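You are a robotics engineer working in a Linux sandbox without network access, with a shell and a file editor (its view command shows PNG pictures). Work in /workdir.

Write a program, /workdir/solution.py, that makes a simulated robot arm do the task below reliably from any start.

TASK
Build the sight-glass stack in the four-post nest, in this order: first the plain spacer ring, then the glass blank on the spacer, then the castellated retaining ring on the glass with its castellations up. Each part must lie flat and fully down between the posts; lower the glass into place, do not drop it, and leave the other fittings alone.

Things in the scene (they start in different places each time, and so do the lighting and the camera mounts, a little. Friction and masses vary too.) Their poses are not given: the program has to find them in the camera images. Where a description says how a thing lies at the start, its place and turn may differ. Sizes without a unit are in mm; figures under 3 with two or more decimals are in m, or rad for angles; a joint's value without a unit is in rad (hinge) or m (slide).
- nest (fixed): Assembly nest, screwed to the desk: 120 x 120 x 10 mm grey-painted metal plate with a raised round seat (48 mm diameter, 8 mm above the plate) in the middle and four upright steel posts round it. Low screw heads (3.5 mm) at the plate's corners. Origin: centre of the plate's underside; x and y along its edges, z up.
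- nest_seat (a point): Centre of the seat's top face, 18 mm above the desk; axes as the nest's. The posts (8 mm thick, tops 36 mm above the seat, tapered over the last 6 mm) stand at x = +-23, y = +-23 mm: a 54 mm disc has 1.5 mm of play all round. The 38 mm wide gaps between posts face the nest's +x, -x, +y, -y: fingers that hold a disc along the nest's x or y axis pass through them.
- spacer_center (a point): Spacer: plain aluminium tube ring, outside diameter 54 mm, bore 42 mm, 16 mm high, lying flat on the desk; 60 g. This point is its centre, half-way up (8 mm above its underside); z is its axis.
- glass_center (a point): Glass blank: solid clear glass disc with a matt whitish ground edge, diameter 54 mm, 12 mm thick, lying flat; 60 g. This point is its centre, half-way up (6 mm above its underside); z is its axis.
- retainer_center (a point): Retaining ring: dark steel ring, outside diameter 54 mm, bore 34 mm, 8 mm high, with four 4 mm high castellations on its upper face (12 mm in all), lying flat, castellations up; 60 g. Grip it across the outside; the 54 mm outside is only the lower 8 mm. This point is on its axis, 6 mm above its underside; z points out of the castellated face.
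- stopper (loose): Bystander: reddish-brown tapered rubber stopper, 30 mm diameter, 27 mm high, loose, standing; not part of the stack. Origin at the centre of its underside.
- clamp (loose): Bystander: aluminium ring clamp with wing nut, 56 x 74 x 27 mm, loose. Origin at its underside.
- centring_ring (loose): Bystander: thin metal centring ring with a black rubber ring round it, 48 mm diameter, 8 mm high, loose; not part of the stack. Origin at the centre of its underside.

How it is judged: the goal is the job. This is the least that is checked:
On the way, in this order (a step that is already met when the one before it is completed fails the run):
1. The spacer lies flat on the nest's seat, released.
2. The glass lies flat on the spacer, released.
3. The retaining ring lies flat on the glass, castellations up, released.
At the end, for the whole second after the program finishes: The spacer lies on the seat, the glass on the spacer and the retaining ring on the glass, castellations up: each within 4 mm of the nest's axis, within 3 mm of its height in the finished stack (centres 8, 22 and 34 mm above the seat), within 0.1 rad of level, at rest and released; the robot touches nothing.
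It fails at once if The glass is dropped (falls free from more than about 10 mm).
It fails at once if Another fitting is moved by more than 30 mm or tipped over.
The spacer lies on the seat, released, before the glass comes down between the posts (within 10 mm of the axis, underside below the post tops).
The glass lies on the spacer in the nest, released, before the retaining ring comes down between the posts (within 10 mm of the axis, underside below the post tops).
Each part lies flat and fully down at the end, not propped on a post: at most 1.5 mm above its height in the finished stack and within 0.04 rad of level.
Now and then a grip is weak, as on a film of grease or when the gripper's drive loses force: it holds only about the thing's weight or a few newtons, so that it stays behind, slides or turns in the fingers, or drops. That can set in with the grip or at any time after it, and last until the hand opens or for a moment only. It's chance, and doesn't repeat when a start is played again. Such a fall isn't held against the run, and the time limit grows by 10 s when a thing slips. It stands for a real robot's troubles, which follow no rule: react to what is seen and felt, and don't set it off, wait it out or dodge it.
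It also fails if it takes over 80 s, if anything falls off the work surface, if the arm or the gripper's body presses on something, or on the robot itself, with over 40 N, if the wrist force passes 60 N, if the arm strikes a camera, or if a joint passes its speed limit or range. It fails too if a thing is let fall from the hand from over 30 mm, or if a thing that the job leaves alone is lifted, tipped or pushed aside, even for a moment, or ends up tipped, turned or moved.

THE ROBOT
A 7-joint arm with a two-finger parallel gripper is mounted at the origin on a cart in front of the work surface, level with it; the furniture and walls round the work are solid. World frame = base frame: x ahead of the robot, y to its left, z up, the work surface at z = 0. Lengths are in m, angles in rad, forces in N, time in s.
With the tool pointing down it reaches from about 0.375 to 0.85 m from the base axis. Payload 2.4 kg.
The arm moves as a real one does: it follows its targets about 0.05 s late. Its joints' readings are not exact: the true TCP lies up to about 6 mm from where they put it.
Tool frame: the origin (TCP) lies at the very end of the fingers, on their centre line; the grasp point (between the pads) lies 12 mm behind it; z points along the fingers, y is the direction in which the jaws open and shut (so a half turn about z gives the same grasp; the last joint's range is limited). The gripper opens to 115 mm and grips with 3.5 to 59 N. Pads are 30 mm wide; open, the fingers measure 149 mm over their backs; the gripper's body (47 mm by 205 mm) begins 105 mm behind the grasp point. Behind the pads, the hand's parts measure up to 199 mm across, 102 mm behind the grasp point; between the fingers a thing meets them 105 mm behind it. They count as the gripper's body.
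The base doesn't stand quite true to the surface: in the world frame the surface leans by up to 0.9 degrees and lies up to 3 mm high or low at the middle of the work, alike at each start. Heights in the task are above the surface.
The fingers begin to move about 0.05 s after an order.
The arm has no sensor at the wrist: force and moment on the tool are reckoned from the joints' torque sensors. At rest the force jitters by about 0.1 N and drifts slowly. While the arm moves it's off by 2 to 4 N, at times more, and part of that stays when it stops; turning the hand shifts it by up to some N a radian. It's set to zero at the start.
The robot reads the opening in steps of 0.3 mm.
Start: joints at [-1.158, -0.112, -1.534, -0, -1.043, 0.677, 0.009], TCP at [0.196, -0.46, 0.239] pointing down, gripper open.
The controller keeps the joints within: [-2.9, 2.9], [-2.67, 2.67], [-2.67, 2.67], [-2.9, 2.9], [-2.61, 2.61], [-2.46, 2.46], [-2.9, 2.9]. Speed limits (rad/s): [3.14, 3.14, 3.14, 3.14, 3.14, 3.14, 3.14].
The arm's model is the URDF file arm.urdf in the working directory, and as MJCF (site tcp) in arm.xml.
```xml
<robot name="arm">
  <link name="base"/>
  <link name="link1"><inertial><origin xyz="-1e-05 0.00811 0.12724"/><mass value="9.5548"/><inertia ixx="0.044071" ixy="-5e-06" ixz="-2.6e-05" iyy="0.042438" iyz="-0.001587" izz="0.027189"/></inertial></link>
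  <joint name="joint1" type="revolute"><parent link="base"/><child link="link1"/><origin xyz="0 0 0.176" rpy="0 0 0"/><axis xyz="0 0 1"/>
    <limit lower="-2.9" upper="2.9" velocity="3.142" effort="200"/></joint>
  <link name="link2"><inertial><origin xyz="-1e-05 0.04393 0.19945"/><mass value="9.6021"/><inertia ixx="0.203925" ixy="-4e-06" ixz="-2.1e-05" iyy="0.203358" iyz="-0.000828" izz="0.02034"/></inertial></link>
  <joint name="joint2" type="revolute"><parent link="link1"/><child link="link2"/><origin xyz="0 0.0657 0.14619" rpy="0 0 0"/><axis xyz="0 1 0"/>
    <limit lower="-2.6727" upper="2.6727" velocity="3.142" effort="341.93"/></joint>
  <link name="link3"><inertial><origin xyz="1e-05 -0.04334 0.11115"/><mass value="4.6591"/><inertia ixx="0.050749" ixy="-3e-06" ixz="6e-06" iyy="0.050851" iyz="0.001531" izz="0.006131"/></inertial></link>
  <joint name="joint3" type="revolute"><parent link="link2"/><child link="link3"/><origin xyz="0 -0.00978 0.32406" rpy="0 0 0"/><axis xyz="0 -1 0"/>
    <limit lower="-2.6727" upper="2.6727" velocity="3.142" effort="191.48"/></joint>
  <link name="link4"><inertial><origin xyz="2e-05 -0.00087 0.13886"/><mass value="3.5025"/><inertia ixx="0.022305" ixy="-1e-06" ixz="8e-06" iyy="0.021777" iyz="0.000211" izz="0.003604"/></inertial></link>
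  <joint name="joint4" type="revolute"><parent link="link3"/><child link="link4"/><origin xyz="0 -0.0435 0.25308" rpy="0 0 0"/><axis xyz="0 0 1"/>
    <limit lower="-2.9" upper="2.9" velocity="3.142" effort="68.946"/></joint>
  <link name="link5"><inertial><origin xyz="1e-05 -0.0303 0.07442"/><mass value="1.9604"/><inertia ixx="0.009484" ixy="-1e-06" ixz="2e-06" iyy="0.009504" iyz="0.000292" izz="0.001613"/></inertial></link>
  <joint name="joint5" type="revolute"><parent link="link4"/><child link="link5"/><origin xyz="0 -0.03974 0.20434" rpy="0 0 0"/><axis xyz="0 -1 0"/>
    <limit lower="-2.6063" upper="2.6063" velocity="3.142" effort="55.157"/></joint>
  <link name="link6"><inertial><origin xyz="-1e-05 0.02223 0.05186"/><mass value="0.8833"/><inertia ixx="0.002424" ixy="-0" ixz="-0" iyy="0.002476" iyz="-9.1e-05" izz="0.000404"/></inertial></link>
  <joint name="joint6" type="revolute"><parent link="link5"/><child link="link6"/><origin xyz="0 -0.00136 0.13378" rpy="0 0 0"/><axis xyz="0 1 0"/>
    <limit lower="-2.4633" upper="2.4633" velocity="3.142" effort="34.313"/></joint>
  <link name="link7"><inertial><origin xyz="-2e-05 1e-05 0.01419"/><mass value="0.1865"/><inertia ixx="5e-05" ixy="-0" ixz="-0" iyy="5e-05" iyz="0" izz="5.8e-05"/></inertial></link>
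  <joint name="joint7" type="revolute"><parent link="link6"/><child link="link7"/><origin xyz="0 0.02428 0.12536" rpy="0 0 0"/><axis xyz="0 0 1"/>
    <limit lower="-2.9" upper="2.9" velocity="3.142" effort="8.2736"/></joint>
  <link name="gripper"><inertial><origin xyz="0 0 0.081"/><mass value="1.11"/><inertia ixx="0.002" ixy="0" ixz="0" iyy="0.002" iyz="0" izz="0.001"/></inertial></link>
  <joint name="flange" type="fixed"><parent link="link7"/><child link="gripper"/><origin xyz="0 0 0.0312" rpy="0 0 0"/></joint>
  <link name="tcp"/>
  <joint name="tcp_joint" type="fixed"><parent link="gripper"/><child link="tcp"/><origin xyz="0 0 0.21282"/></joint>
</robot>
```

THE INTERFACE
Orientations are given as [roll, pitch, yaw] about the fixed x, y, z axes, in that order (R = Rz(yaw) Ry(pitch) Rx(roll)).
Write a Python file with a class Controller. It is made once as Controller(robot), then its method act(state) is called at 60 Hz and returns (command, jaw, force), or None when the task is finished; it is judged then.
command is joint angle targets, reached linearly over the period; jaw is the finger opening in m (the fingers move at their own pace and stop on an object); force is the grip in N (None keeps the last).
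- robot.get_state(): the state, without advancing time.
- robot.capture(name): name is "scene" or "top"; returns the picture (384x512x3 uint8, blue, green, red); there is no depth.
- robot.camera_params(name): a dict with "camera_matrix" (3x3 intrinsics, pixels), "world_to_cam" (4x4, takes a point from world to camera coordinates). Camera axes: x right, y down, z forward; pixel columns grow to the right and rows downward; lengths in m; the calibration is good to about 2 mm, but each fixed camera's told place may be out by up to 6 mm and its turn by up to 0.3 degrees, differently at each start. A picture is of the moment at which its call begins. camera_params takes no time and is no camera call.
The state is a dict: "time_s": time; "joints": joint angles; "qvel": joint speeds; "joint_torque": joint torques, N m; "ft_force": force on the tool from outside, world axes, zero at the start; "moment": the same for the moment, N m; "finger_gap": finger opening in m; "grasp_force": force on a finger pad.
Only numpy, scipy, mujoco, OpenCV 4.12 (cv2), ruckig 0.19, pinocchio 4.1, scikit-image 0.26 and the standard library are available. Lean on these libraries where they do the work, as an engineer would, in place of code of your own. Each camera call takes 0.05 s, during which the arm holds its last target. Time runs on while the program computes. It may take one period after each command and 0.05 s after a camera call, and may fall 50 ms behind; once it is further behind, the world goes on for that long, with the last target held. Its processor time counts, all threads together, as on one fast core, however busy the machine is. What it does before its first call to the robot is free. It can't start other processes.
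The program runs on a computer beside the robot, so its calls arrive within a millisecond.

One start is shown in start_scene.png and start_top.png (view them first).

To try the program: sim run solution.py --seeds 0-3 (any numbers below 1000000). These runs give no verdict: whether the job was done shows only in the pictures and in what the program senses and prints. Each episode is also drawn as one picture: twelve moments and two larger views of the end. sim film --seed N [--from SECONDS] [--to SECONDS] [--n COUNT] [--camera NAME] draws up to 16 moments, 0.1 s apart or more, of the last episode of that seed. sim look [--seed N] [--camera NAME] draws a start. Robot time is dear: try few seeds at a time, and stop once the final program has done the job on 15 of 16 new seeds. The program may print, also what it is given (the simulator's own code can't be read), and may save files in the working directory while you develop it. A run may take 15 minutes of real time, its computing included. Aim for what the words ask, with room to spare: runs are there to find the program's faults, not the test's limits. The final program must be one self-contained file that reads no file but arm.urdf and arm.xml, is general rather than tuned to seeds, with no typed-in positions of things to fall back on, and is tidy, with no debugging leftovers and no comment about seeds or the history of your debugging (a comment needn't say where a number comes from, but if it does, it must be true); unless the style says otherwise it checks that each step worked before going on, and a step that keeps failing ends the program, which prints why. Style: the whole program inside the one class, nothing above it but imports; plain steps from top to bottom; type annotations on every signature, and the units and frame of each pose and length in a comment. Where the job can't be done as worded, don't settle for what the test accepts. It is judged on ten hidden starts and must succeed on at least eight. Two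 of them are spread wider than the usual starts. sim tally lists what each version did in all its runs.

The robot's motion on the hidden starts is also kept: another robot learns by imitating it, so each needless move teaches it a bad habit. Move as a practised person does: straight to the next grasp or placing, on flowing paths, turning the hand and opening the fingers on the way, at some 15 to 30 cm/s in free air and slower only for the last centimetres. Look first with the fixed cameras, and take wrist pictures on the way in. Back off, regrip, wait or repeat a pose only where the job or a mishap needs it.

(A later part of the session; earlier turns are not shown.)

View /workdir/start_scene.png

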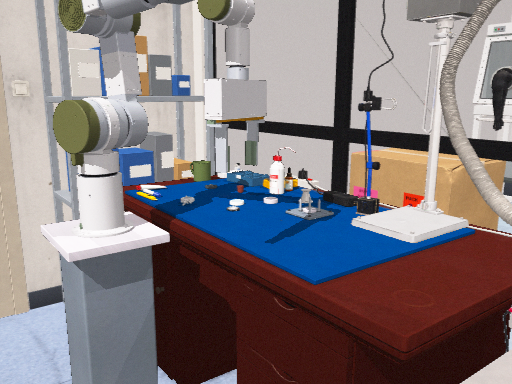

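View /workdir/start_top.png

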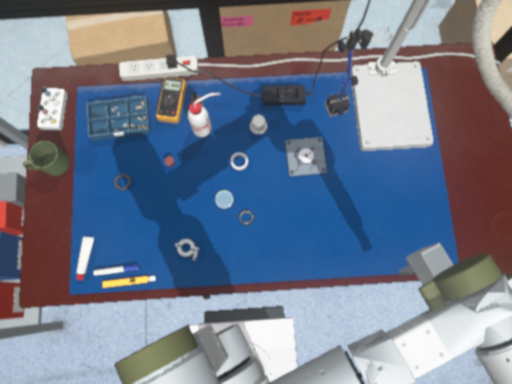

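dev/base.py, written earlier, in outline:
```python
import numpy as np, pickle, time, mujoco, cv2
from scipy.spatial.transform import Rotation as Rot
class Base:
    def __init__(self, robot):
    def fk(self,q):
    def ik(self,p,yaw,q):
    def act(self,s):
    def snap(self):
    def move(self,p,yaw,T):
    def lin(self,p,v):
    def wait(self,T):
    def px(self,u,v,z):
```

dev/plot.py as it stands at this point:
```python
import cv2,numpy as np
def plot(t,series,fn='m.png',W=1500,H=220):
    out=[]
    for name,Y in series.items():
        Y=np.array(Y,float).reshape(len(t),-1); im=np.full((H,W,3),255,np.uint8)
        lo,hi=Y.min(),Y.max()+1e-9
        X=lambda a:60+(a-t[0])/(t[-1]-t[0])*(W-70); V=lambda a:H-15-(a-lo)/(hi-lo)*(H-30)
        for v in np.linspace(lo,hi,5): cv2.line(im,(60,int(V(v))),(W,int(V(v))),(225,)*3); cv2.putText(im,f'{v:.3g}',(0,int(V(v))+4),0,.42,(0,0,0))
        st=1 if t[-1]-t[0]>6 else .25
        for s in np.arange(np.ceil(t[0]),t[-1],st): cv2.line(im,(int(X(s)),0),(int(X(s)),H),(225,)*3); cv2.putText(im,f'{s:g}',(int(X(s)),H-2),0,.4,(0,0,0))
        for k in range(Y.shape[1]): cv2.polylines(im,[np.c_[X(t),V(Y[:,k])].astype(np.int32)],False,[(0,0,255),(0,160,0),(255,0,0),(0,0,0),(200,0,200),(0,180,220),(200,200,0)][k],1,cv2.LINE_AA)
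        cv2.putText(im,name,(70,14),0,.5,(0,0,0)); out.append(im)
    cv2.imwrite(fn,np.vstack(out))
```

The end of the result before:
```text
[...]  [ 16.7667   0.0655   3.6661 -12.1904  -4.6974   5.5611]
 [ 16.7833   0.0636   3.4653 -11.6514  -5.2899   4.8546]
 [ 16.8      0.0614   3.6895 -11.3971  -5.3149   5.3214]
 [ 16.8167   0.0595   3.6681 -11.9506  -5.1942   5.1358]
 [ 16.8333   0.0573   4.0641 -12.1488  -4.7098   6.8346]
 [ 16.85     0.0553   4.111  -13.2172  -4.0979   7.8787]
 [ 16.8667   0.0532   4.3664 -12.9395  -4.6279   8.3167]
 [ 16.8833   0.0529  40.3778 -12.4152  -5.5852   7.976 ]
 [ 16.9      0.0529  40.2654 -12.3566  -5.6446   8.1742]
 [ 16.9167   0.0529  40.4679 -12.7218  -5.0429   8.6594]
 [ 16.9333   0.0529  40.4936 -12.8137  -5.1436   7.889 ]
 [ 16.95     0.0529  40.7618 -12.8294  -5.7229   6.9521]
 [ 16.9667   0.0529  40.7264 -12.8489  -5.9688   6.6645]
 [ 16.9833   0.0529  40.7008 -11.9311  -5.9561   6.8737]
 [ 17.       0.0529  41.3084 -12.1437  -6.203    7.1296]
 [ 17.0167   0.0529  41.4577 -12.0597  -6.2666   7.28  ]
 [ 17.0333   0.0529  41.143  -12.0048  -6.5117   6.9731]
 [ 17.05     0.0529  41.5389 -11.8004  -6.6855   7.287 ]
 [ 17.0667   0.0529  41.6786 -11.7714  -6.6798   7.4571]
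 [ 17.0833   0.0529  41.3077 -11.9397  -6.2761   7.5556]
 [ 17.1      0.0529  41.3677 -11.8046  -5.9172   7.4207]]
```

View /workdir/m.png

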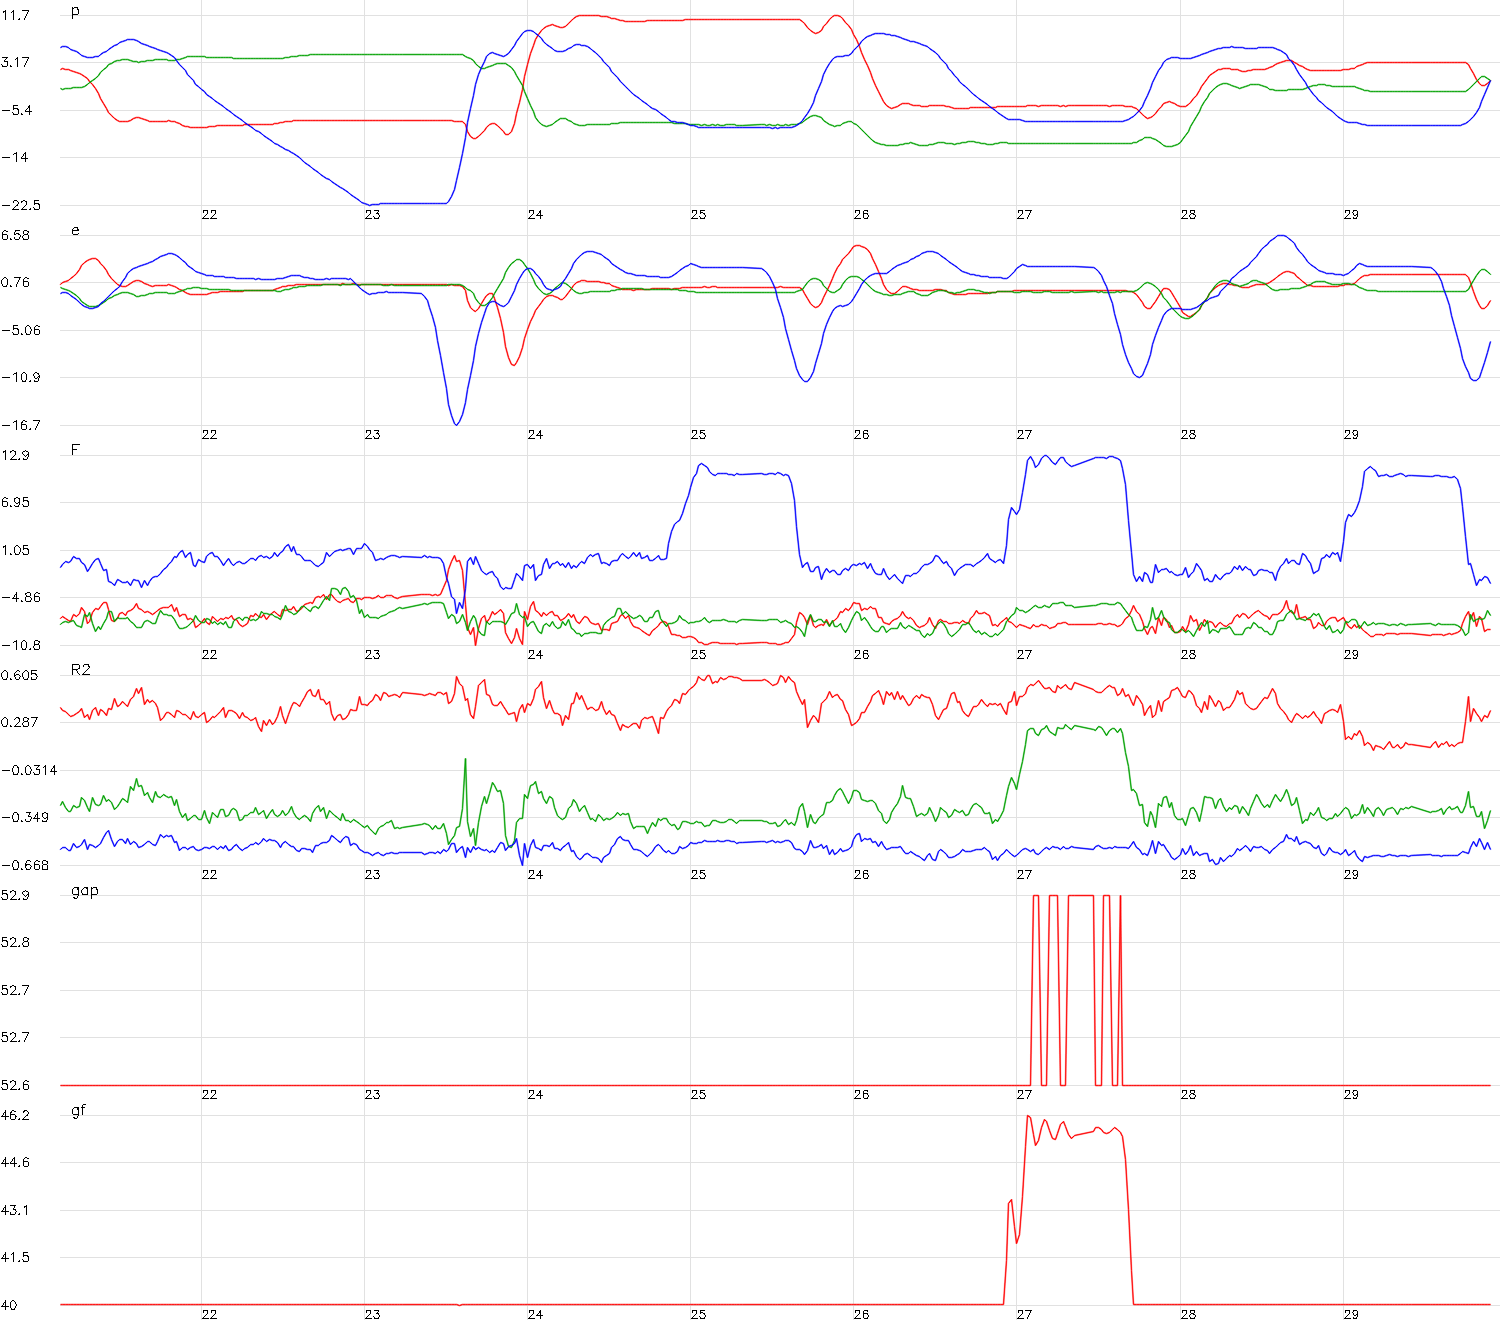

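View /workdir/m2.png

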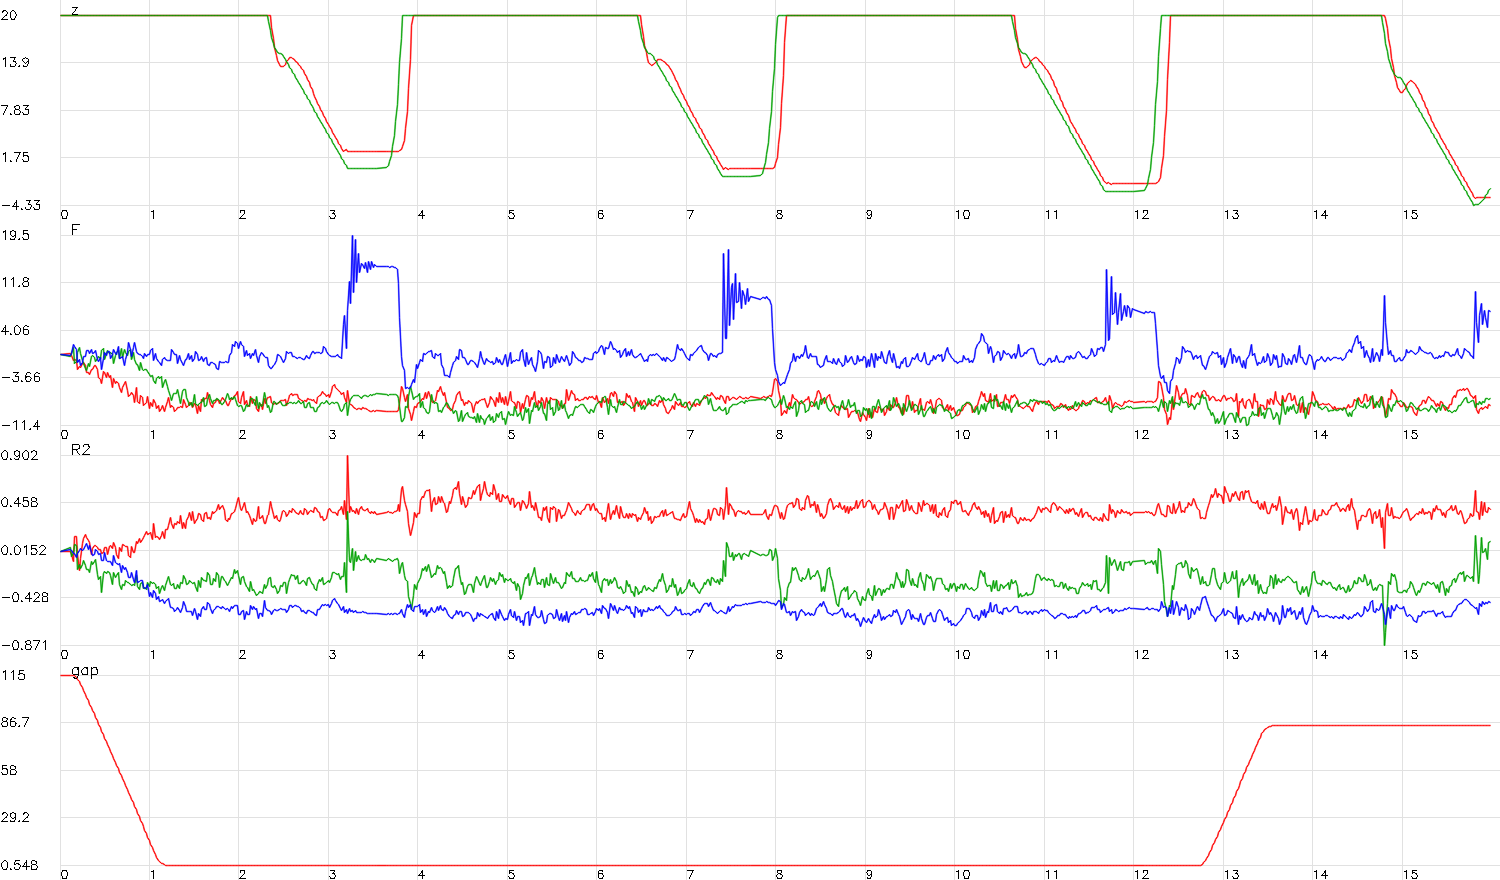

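```bash
cd /workdir; cat > dev/ov.py <<'E'
import sys,pickle,glob,cv2,numpy as np
sys.path.insert(0,'dev')
from base import Base
B=Base(None)
def proj(c,P):
    T=np.array(c['world_to_cam']); X=(P@T[:3,:3].T+T[:3,3])@np.array(c['camera_matrix']).T; return X[...,:2]/X[...,2:]
def ov(d,pic,cam,h=30,k=7):
    p,R=B.fk(pic['s']['joints']); g=pic['s']['finger_gap']/2
    c=proj(d['cam'][cam],p+[0,0,.02]).round().astype(int); o=c-h
    im=cv2.resize(pic[cam][o[1]:o[1]+2*h,o[0]:o[0]+2*h],None,fx=k,fy=k,interpolation=0)
    for s in(1,-1):
        V=np.array([[x,s*y,z] for x in(-.015,.015) for y in (g,g+.017) for z in(0,-.1)])@R.T+p
        U=((proj(d['cam'][cam],V)-o+.5)*k).astype(int)
        for i in range(8):
            for b in(1,2,4):
                if i&b: cv2.line(im,tuple(U[i]),tuple(U[i^b]),(0,0,255),1)
    return im
if __name__=='__main__':
    d=pickle.load(open(sorted(glob.glob('data/e2_*'))[-1],'rb')); P=d['pics']
    im=[ov(d,p,'scene') for p in P[:8]]+[ov(d,P[i],'top') for i in (0,1,4,5)]
    cv2.imwrite('m.png',np.vstack([np.hstack(im[i*4:i*4+4]) for i in range(3)]))
E
python dev/ov.py
```

View /workdir/m.png

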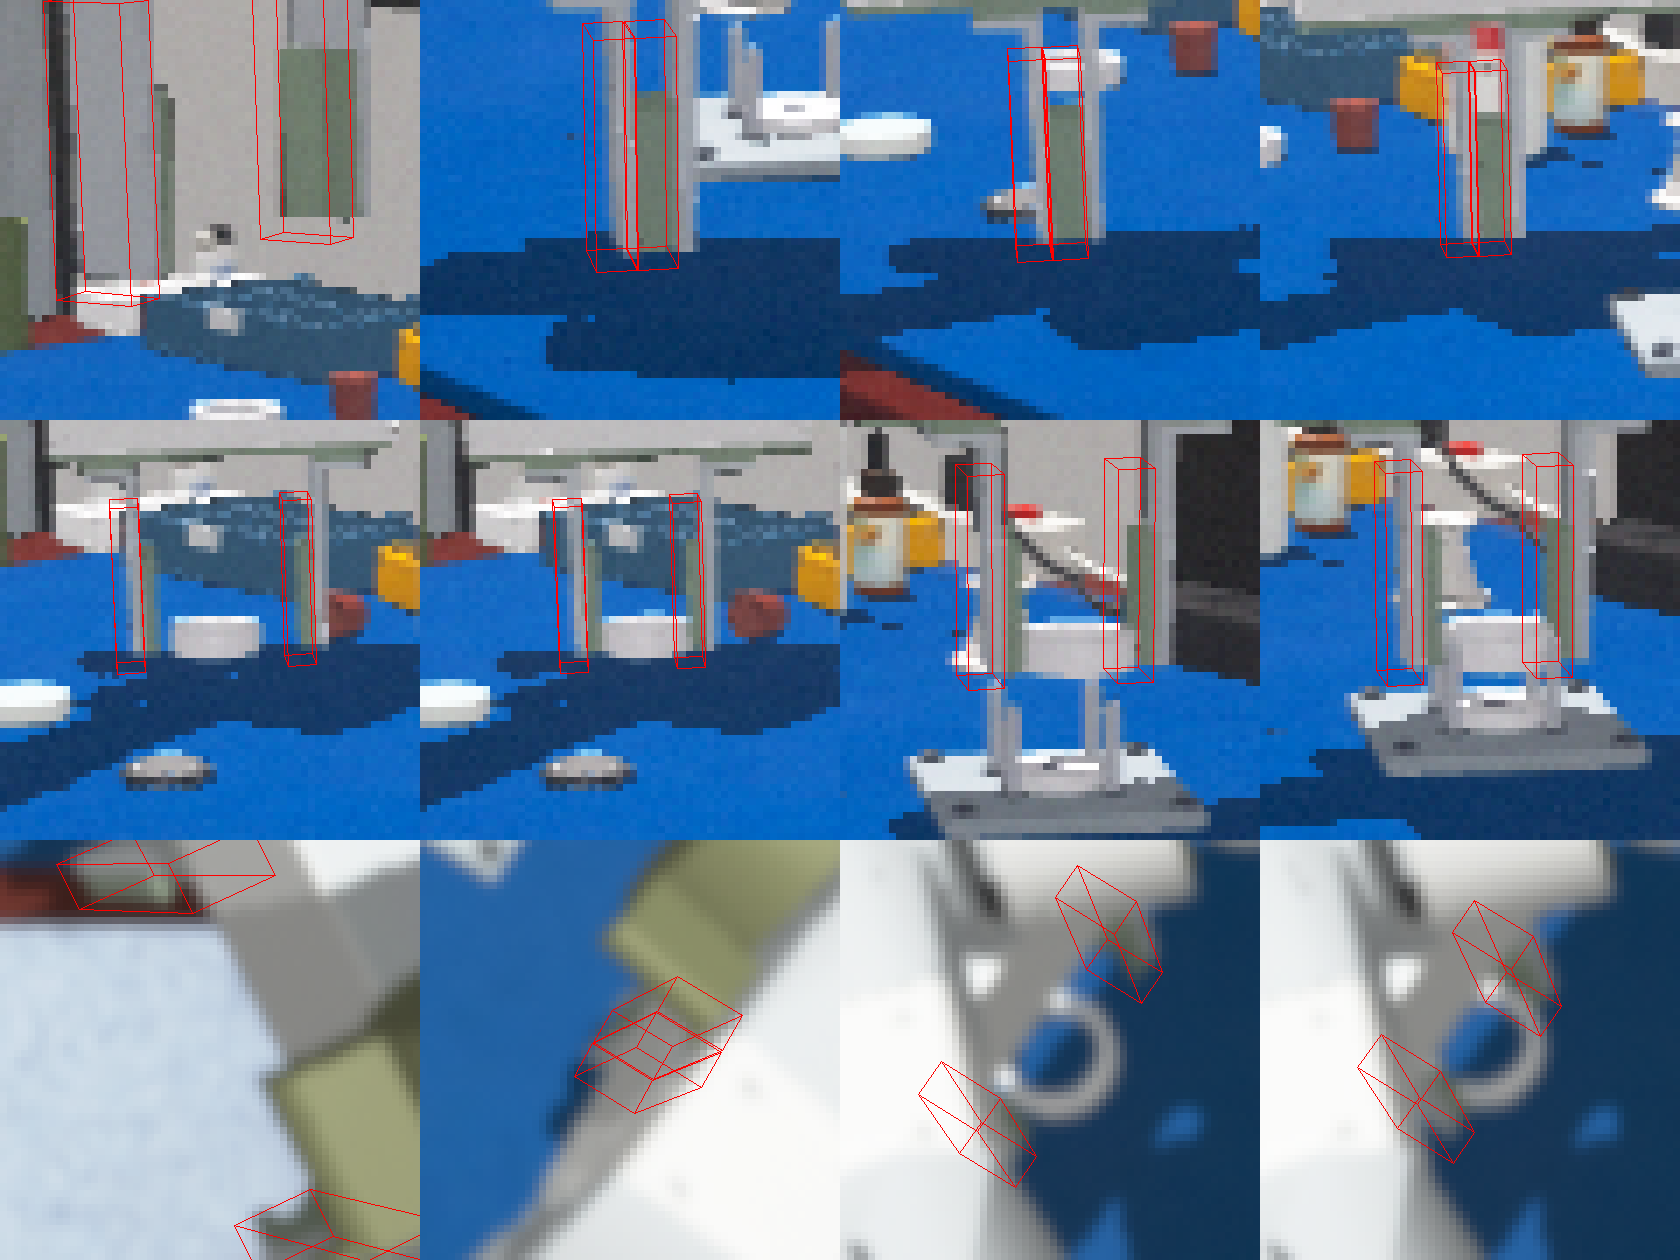

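```bash
cd /workdir; cat > dev/id.py <<'E'
import sys; sys.path.insert(0,'dev')
from plot import *
import pickle,glob
np.set_printoptions(precision=5,suppress=True,linewidth=150)
d=pickle.load(open(sorted(glob.glob('data/e1_*'))[-1],'rb')); L=d['log']
g=lambda k:np.array([l[k] for l in L]); t=g('time_s'); q=g('joints'); qc=g('qc'); v=g('qvel')
tc=np.r_[t[1:],t[-1]+1/60]
S={}
for j in range(7):
  best=None
  for tau in np.arange(0.02,0.09,.004):
    c=np.interp(t-tau,tc,qc[:,j]); e=c-q[:,j]
    cv=np.gradient(c,t); a=np.gradient(np.convolve(v[:,j],np.ones(3)/3,'same'),t)
    A=np.c_[np.tanh(v[:,j]/.01),a,np.ones(len(t))]; x=np.linalg.lstsq(A,e,rcond=None)[0]; r=(e-A@x).std()
    if best is None or r<best[0]: best=(r,tau,x,e)
  print(j,best[:3],best[3].std())
  if j in(0,1,2,4,5): S[f'e{j}']=np.c_[best[3].clip(-.01,.01)*1e3,np.tanh(v[:,j]/.02)*3]
plot(t,S,H=260)
E
python dev/id.py
```

View /workdir/m.png

```text
0 (np.float64(0.0009750624629679171), np.float64(0.04), array([ 0.00066,  0.00203, -0.00014])) 0.0015185329116422165
1 (np.float64(0.0022503218667510577), np.float64(0.04), array([ 0.00168,  0.00295, -0.0002 ])) 0.002921180900034385
2 (np.float64(0.0017880240931092905), np.float64(0.044), array([0.00162, 0.00196, 0.00015])) 0.0024090787250224386
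3 (np.float64(0.00047593606251931274), np.float64(0.08800000000000001), array([ 0.0001 ,  0.00104, -0.00014])) 0.00047961341544468456
4 (np.float64(0.0014402931940547283), np.float64(0.044), array([0.00087, 0.0008 , 0.00016])) 0.0015812644368101722
5 (np.float64(0.0015034373198627988), np.float64(0.052000000000000005), array([0.00128, 0.00108, 0.0003 ])) 0.0018308807235609295
6 (np.float64(0.0009955098622485444), np.float64(0.04), array([ 0.00182, -0.00031,  0.00006])) 0.0018575792146980307
```

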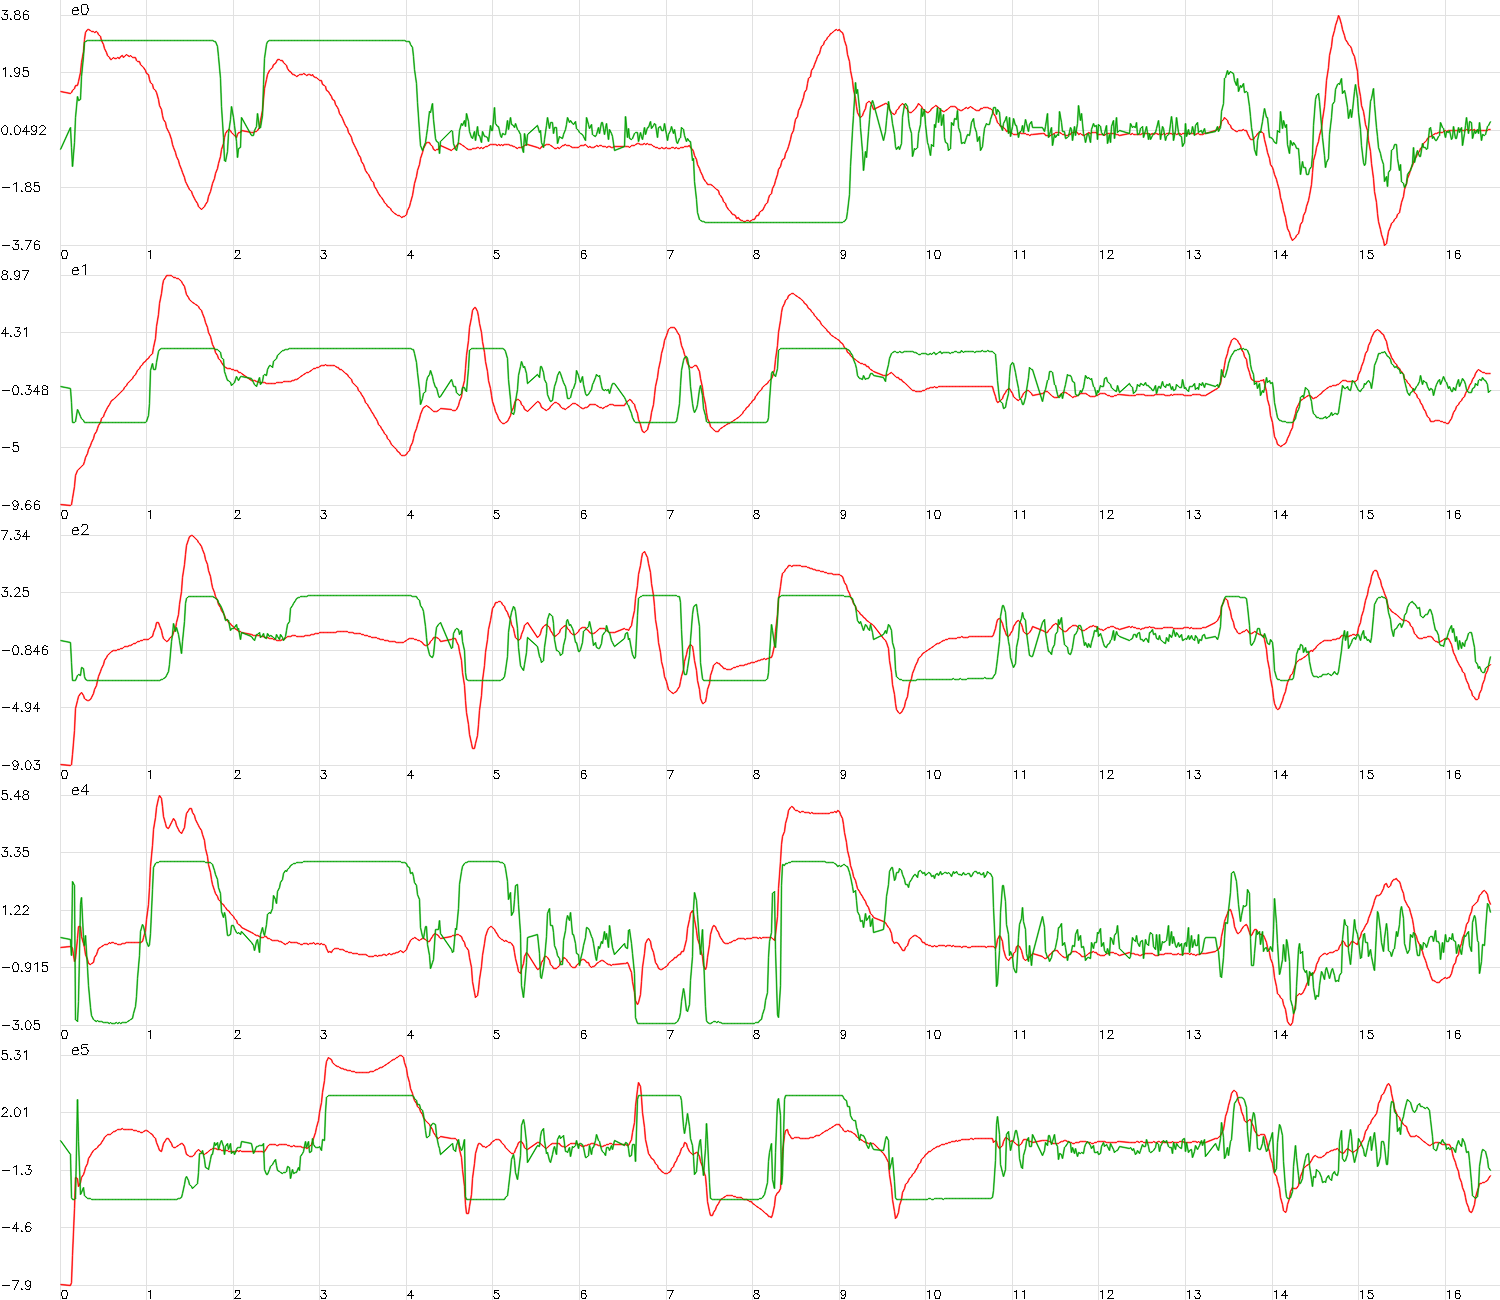

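```bash
cd /workdir; cat > dev/ov2.py <<'E'
import sys,pickle,glob,cv2,numpy as np
sys.path.insert(0,'dev')
from ov import *
def ovb(cam,img,q,h=45,k=5):
    p,R=B.fk(q)
    c=proj(cam,p+[0,0,.13]).round().astype(int); o=c-h
    if cam['world_to_cam'][2][2]<-.5: o=o+[-10,-45]
    im=cv2.resize(img[o[1]:o[1]+2*h,o[0]:o[0]+2*h],None,fx=k,fy=k,interpolation=cv2.INTER_CUBIC)
    V=np.array([[x,y,z] for x in(-.0235,.0235) for y in (-.1025,.1025) for z in(-.117,-.2128)])@R.T+p
    U=((proj(cam,V)-o+.5)*k).astype(int)
    for i in range(8):
        for b in(1,2,4):
            if i&b: cv2.line(im,tuple(U[i]),tuple(U[i^b]),(0,0,255),1)
    return im
D=[pickle.load(open(f,'rb')) for f in sorted(glob.glob('data/s_*'))]
a=[ovb(d['top_p'],d['top'],d['state']['joints']) for d in D]
b=[ovb(d['scene_p'],d['scene'],d['state']['joints']) for d in D]
d=pickle.load(open(sorted(glob.glob('data/e1_*'))[-1],'rb'))
c=[ovb(d['cam']['scene'],p['scene'],p['s']['joints']) for p in [d['pics'][i] for i in (1,6,7,8)]]
cv2.imwrite('m.png',np.vstack([np.hstack(a),np.hstack(b),np.hstack(c)]))
im=[cv2.imread(f'looks/top_{i}.png')[220:340,370:512] for i in range(100,160)]
cv2.imwrite('m2.png',np.vstack([np.hstack(im[i*10:i*10+10]) for i in range(6)]))
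E
python dev/ov2.py
```

View /workdir/m.png

View /workdir/m2.png

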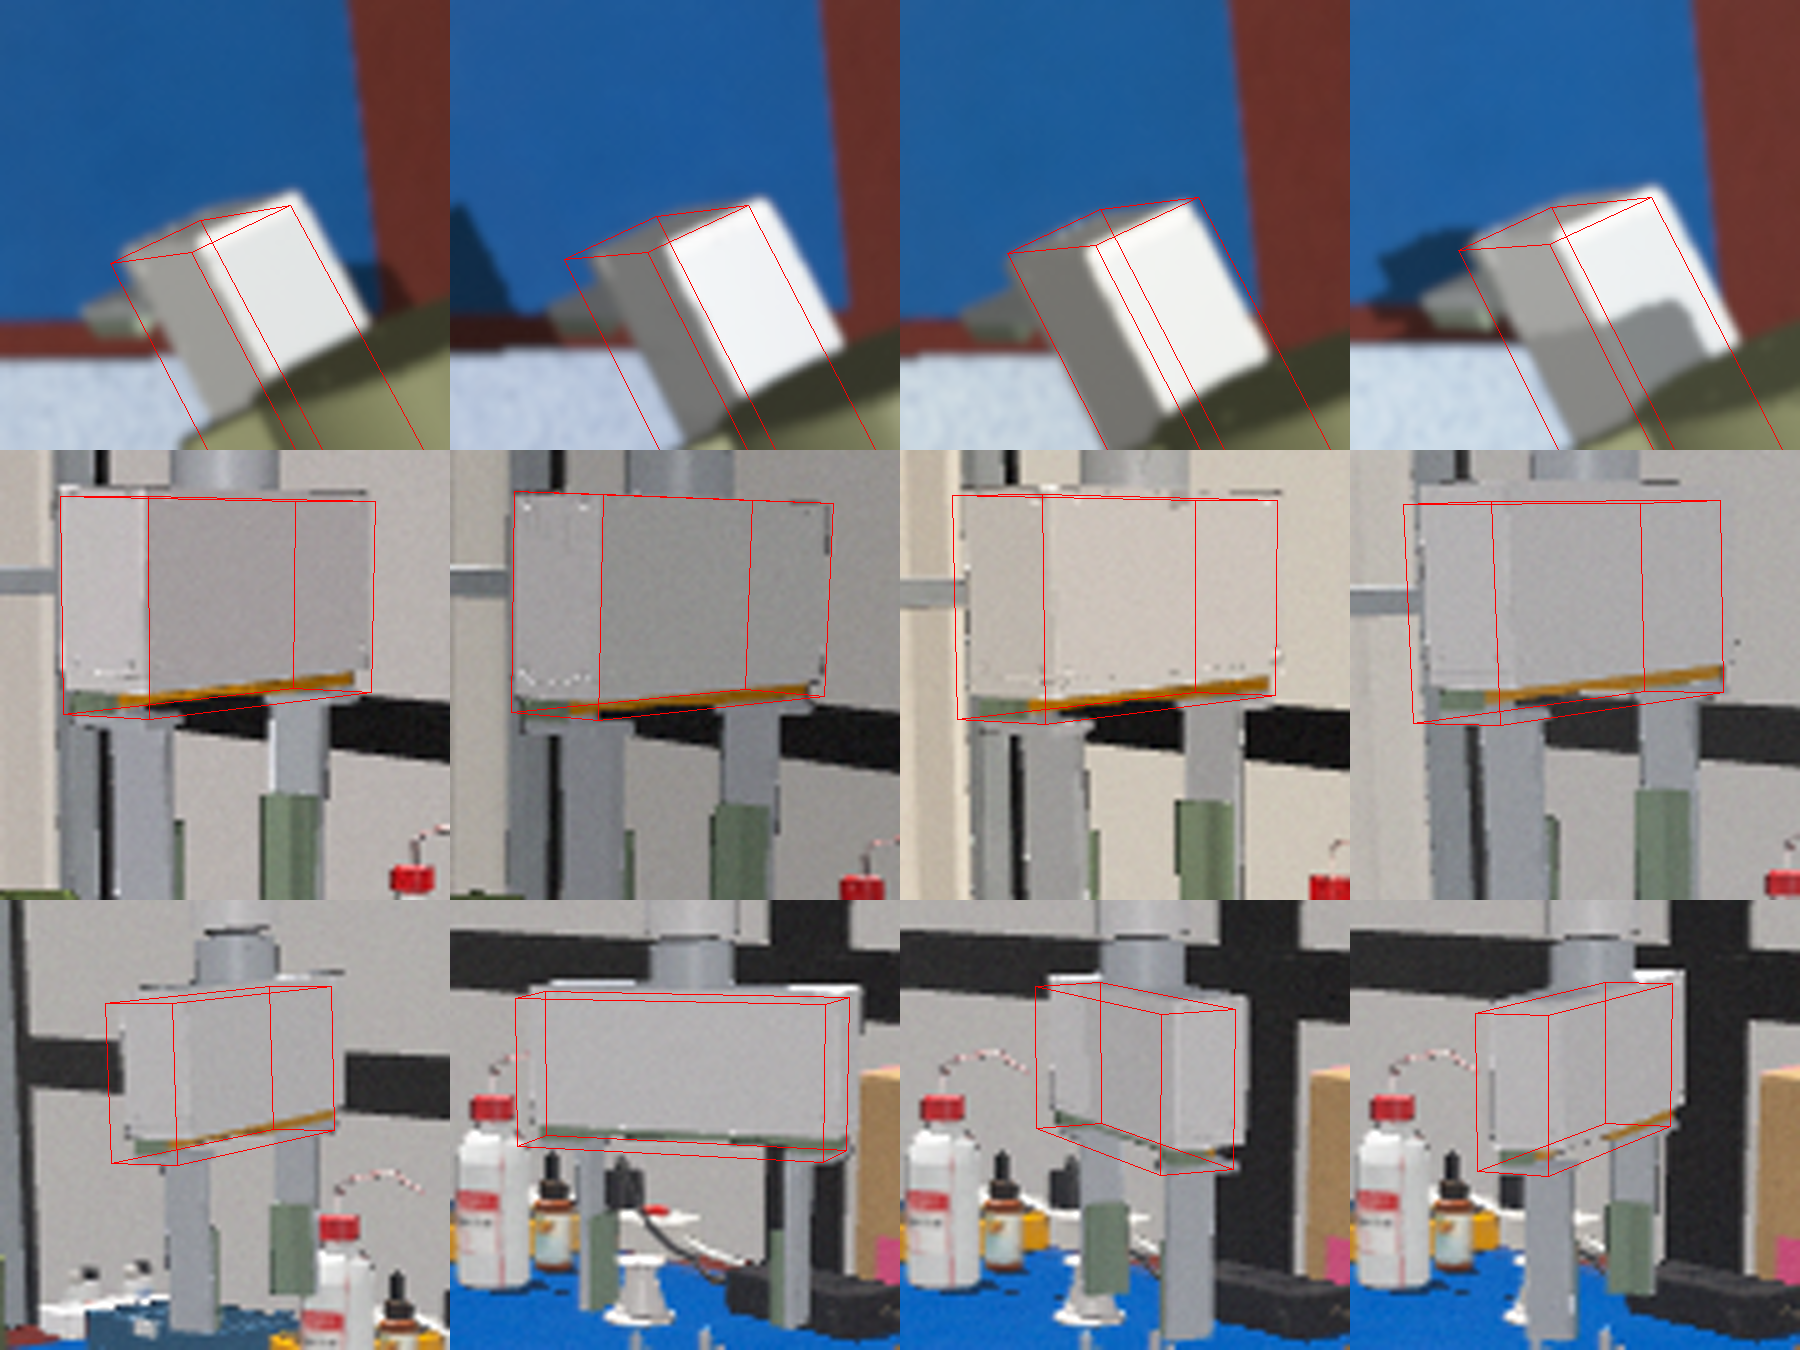

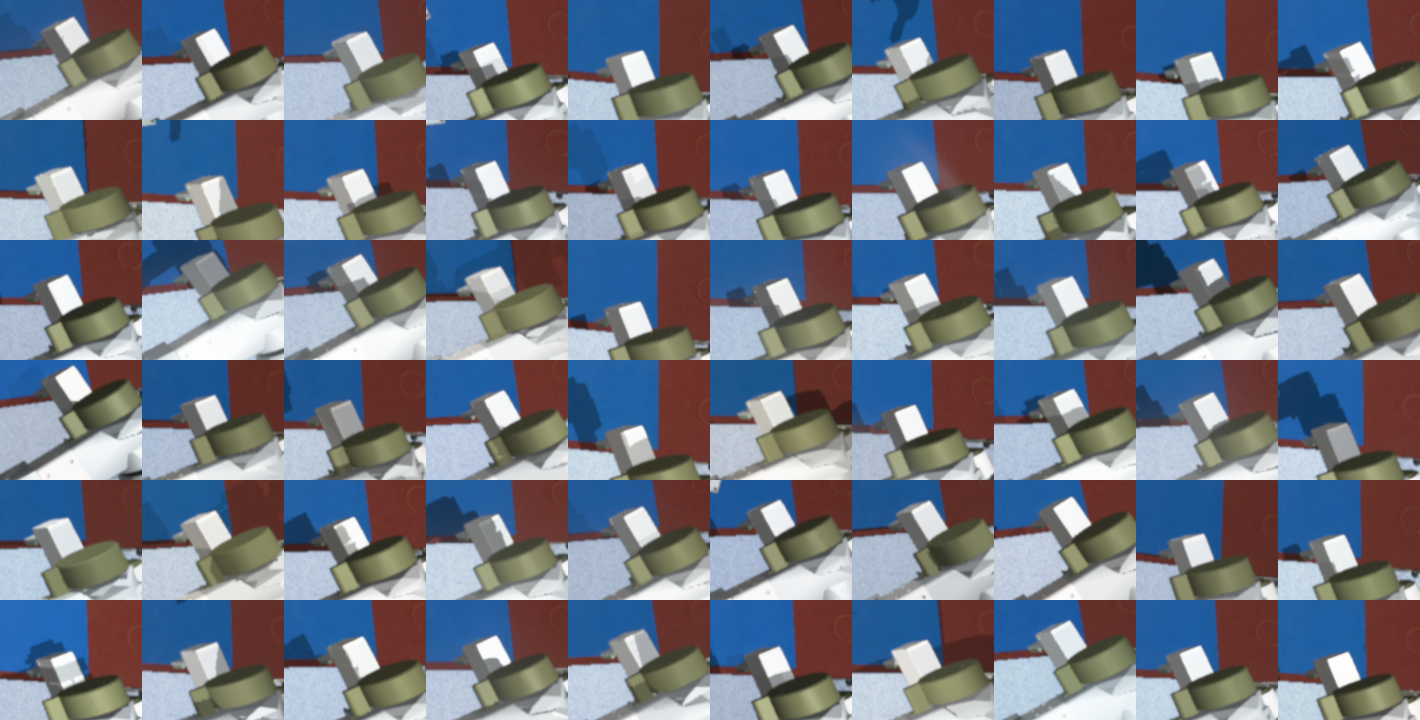

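```bash
cd /workdir; cat > dev/prof.py <<'E'
import sys,pickle,glob,cv2,numpy as np
from scipy import ndimage as ni
np.set_printoptions(precision=2,suppress=True,linewidth=170)
d=pickle.load(open(sorted(glob.glob('data/s_*'))[0],'rb')); cam=d['top_p']
sys.path.insert(0,'dev'); from ov import proj
X,Y=np.meshgrid(np.arange(.3,.9,.002),np.arange(-.55,.58,.002),indexing='ij')
U=proj(cam,np.dstack([X,Y,0*X+.005])).astype(np.float32)
rows=[];pts=[]
for f in sorted(glob.glob('looks/top_*')):
    a=cv2.imread(f).astype(np.float32); b,g,r=cv2.split(a); c=(b-r)/(b+r+1)
    cm=np.maximum(cv2.morphologyEx(cv2.blur(c,(5,5)),cv2.MORPH_CLOSE,np.ones((49,49))),.3)
    O=cv2.remap(np.clip(1-c/cm,0,1),U,None,1); R=cv2.remap(r,U,None,1)
    lab,n=ni.label(ni.binary_fill_holes(O>.4))
    for i in range(1,n+1):
        m=lab==i; A=m.sum()*4
        if 1500<A<5000:
            x,y=X[m].mean(),Y[m].mean()
            if not .38<x<.8 or abs(y)>.5: continue
            rr=np.hypot(X-x,Y-y)*1e3; k=(rr//4).astype(int)
            p=ni.mean(O,k,range(9)); rows.append(np.r_[p,R[(rr>21)&(rr<25)].mean()/255,A/3000]); pts.append((x,y))
rows=np.array(rows);pts=np.array(pts)
from scipy.cluster.hierarchy import linkage,fcluster
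cl=fcluster(linkage(rows,'average'),9,'maxclust')
for k in np.unique(cl):
    r=rows[cl==k]; print(len(r),pts[cl==k].min(0),pts[cl==k].max(0)); print(' ',r.min(0)); print(' ',r.mean(0)); print(' ',r.max(0))
E
python dev/prof.py
```

```text
55 [ 0.38 -0.09] [0.49 0.05]
  [0.   0.01 0.08 0.36 0.64 0.63 0.27 0.04 0.   0.21 0.64]
  [0.03 0.04 0.13 0.45 0.74 0.71 0.34 0.08 0.03 0.3  0.68]
  [0.09 0.09 0.22 0.58 0.82 0.78 0.41 0.12 0.07 0.36 0.71]
59 [ 0.39 -0.08] [0.73 0.46]
  [0.   0.   0.05 0.31 0.67 0.81 0.63 0.27 0.04 0.26 0.85]
  [0.03 0.03 0.1  0.39 0.74 0.87 0.71 0.33 0.08 0.39 0.9 ]
  [0.08 0.08 0.17 0.49 0.82 0.92 0.79 0.44 0.13 0.48 0.97]
1 [ 0.59 -0.06] [ 0.59 -0.06]
  [0.   0.01 0.06 0.29 0.62 0.75 0.61 0.29 0.07 0.25 0.87]
  [0.   0.01 0.06 0.29 0.62 0.75 0.61 0.29 0.07 0.25 0.87]
  [0.   0.01 0.06 0.29 0.62 0.75 0.61 0.29 0.07 0.25 0.87]
59 [ 0.4  -0.05] [0.72 0.38]
  [0.   0.   0.02 0.23 0.67 0.89 0.89 0.63 0.2  0.71 1.08]
  [0.03 0.03 0.06 0.32 0.75 0.94 0.94 0.73 0.29 0.83 1.14]
  [0.1  0.1  0.15 0.47 0.86 0.99 0.98 0.82 0.4  0.93 1.21]
29 [0.38 0.13] [0.45 0.24]
  [0.05 0.21 0.49 0.75 0.92 0.95 0.87 0.66 0.42 0.78 1.25]
  [0.09 0.27 0.54 0.8  0.95 0.98 0.9  0.7  0.46 0.84 1.29]
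  [0.16 0.35 0.63 0.86 0.98 0.99 0.95 0.78 0.54 0.89 1.37]
1 [0.45 0.2 ] [0.45 0.2 ]
  [0.12 0.31 0.55 0.8  0.95 0.98 0.91 0.73 0.49 0.57 1.33]
  [0.12 0.31 0.55 0.8  0.95 0.98 0.91 0.73 0.49 0.57 1.33]
  [0.12 0.31 0.55 0.8  0.95 0.98 0.91 0.73 0.49 0.57 1.33]
60 [ 0.73 -0.15] [ 0.78 -0.05]
  [1.   1.   0.99 0.99 0.99 0.99 0.94 0.75 0.44 0.74 1.23]
  [1.   1.   1.   1.   1.   1.   0.96 0.81 0.51 0.85 1.29]
  [1.   1.   1.   1.   1.   1.   0.98 0.86 0.57 0.93 1.34]
60 [ 0.43 -0.07] [0.71 0.38]
  [0.76 0.76 0.75 0.75 0.77 0.79 0.76 0.53 0.15 0.63 1.03]
  [0.85 0.85 0.85 0.85 0.86 0.87 0.83 0.62 0.23 0.7  1.09]
  [0.94 0.94 0.94 0.94 0.94 0.94 0.88 0.74 0.35 0.8  1.18]
1 [0.39 0.4 ] [0.39 0.4 ]
  [1.   0.99 0.89 0.67 0.46 0.4  0.4  0.46 0.47 0.34 0.8 ]
  [1.   0.99 0.89 0.67 0.46 0.4  0.4  0.46 0.47 0.34 0.8 ]
  [1.   0.99 0.89 0.67 0.46 0.4  0.4  0.46 0.47 0.34 0.8 ]
```

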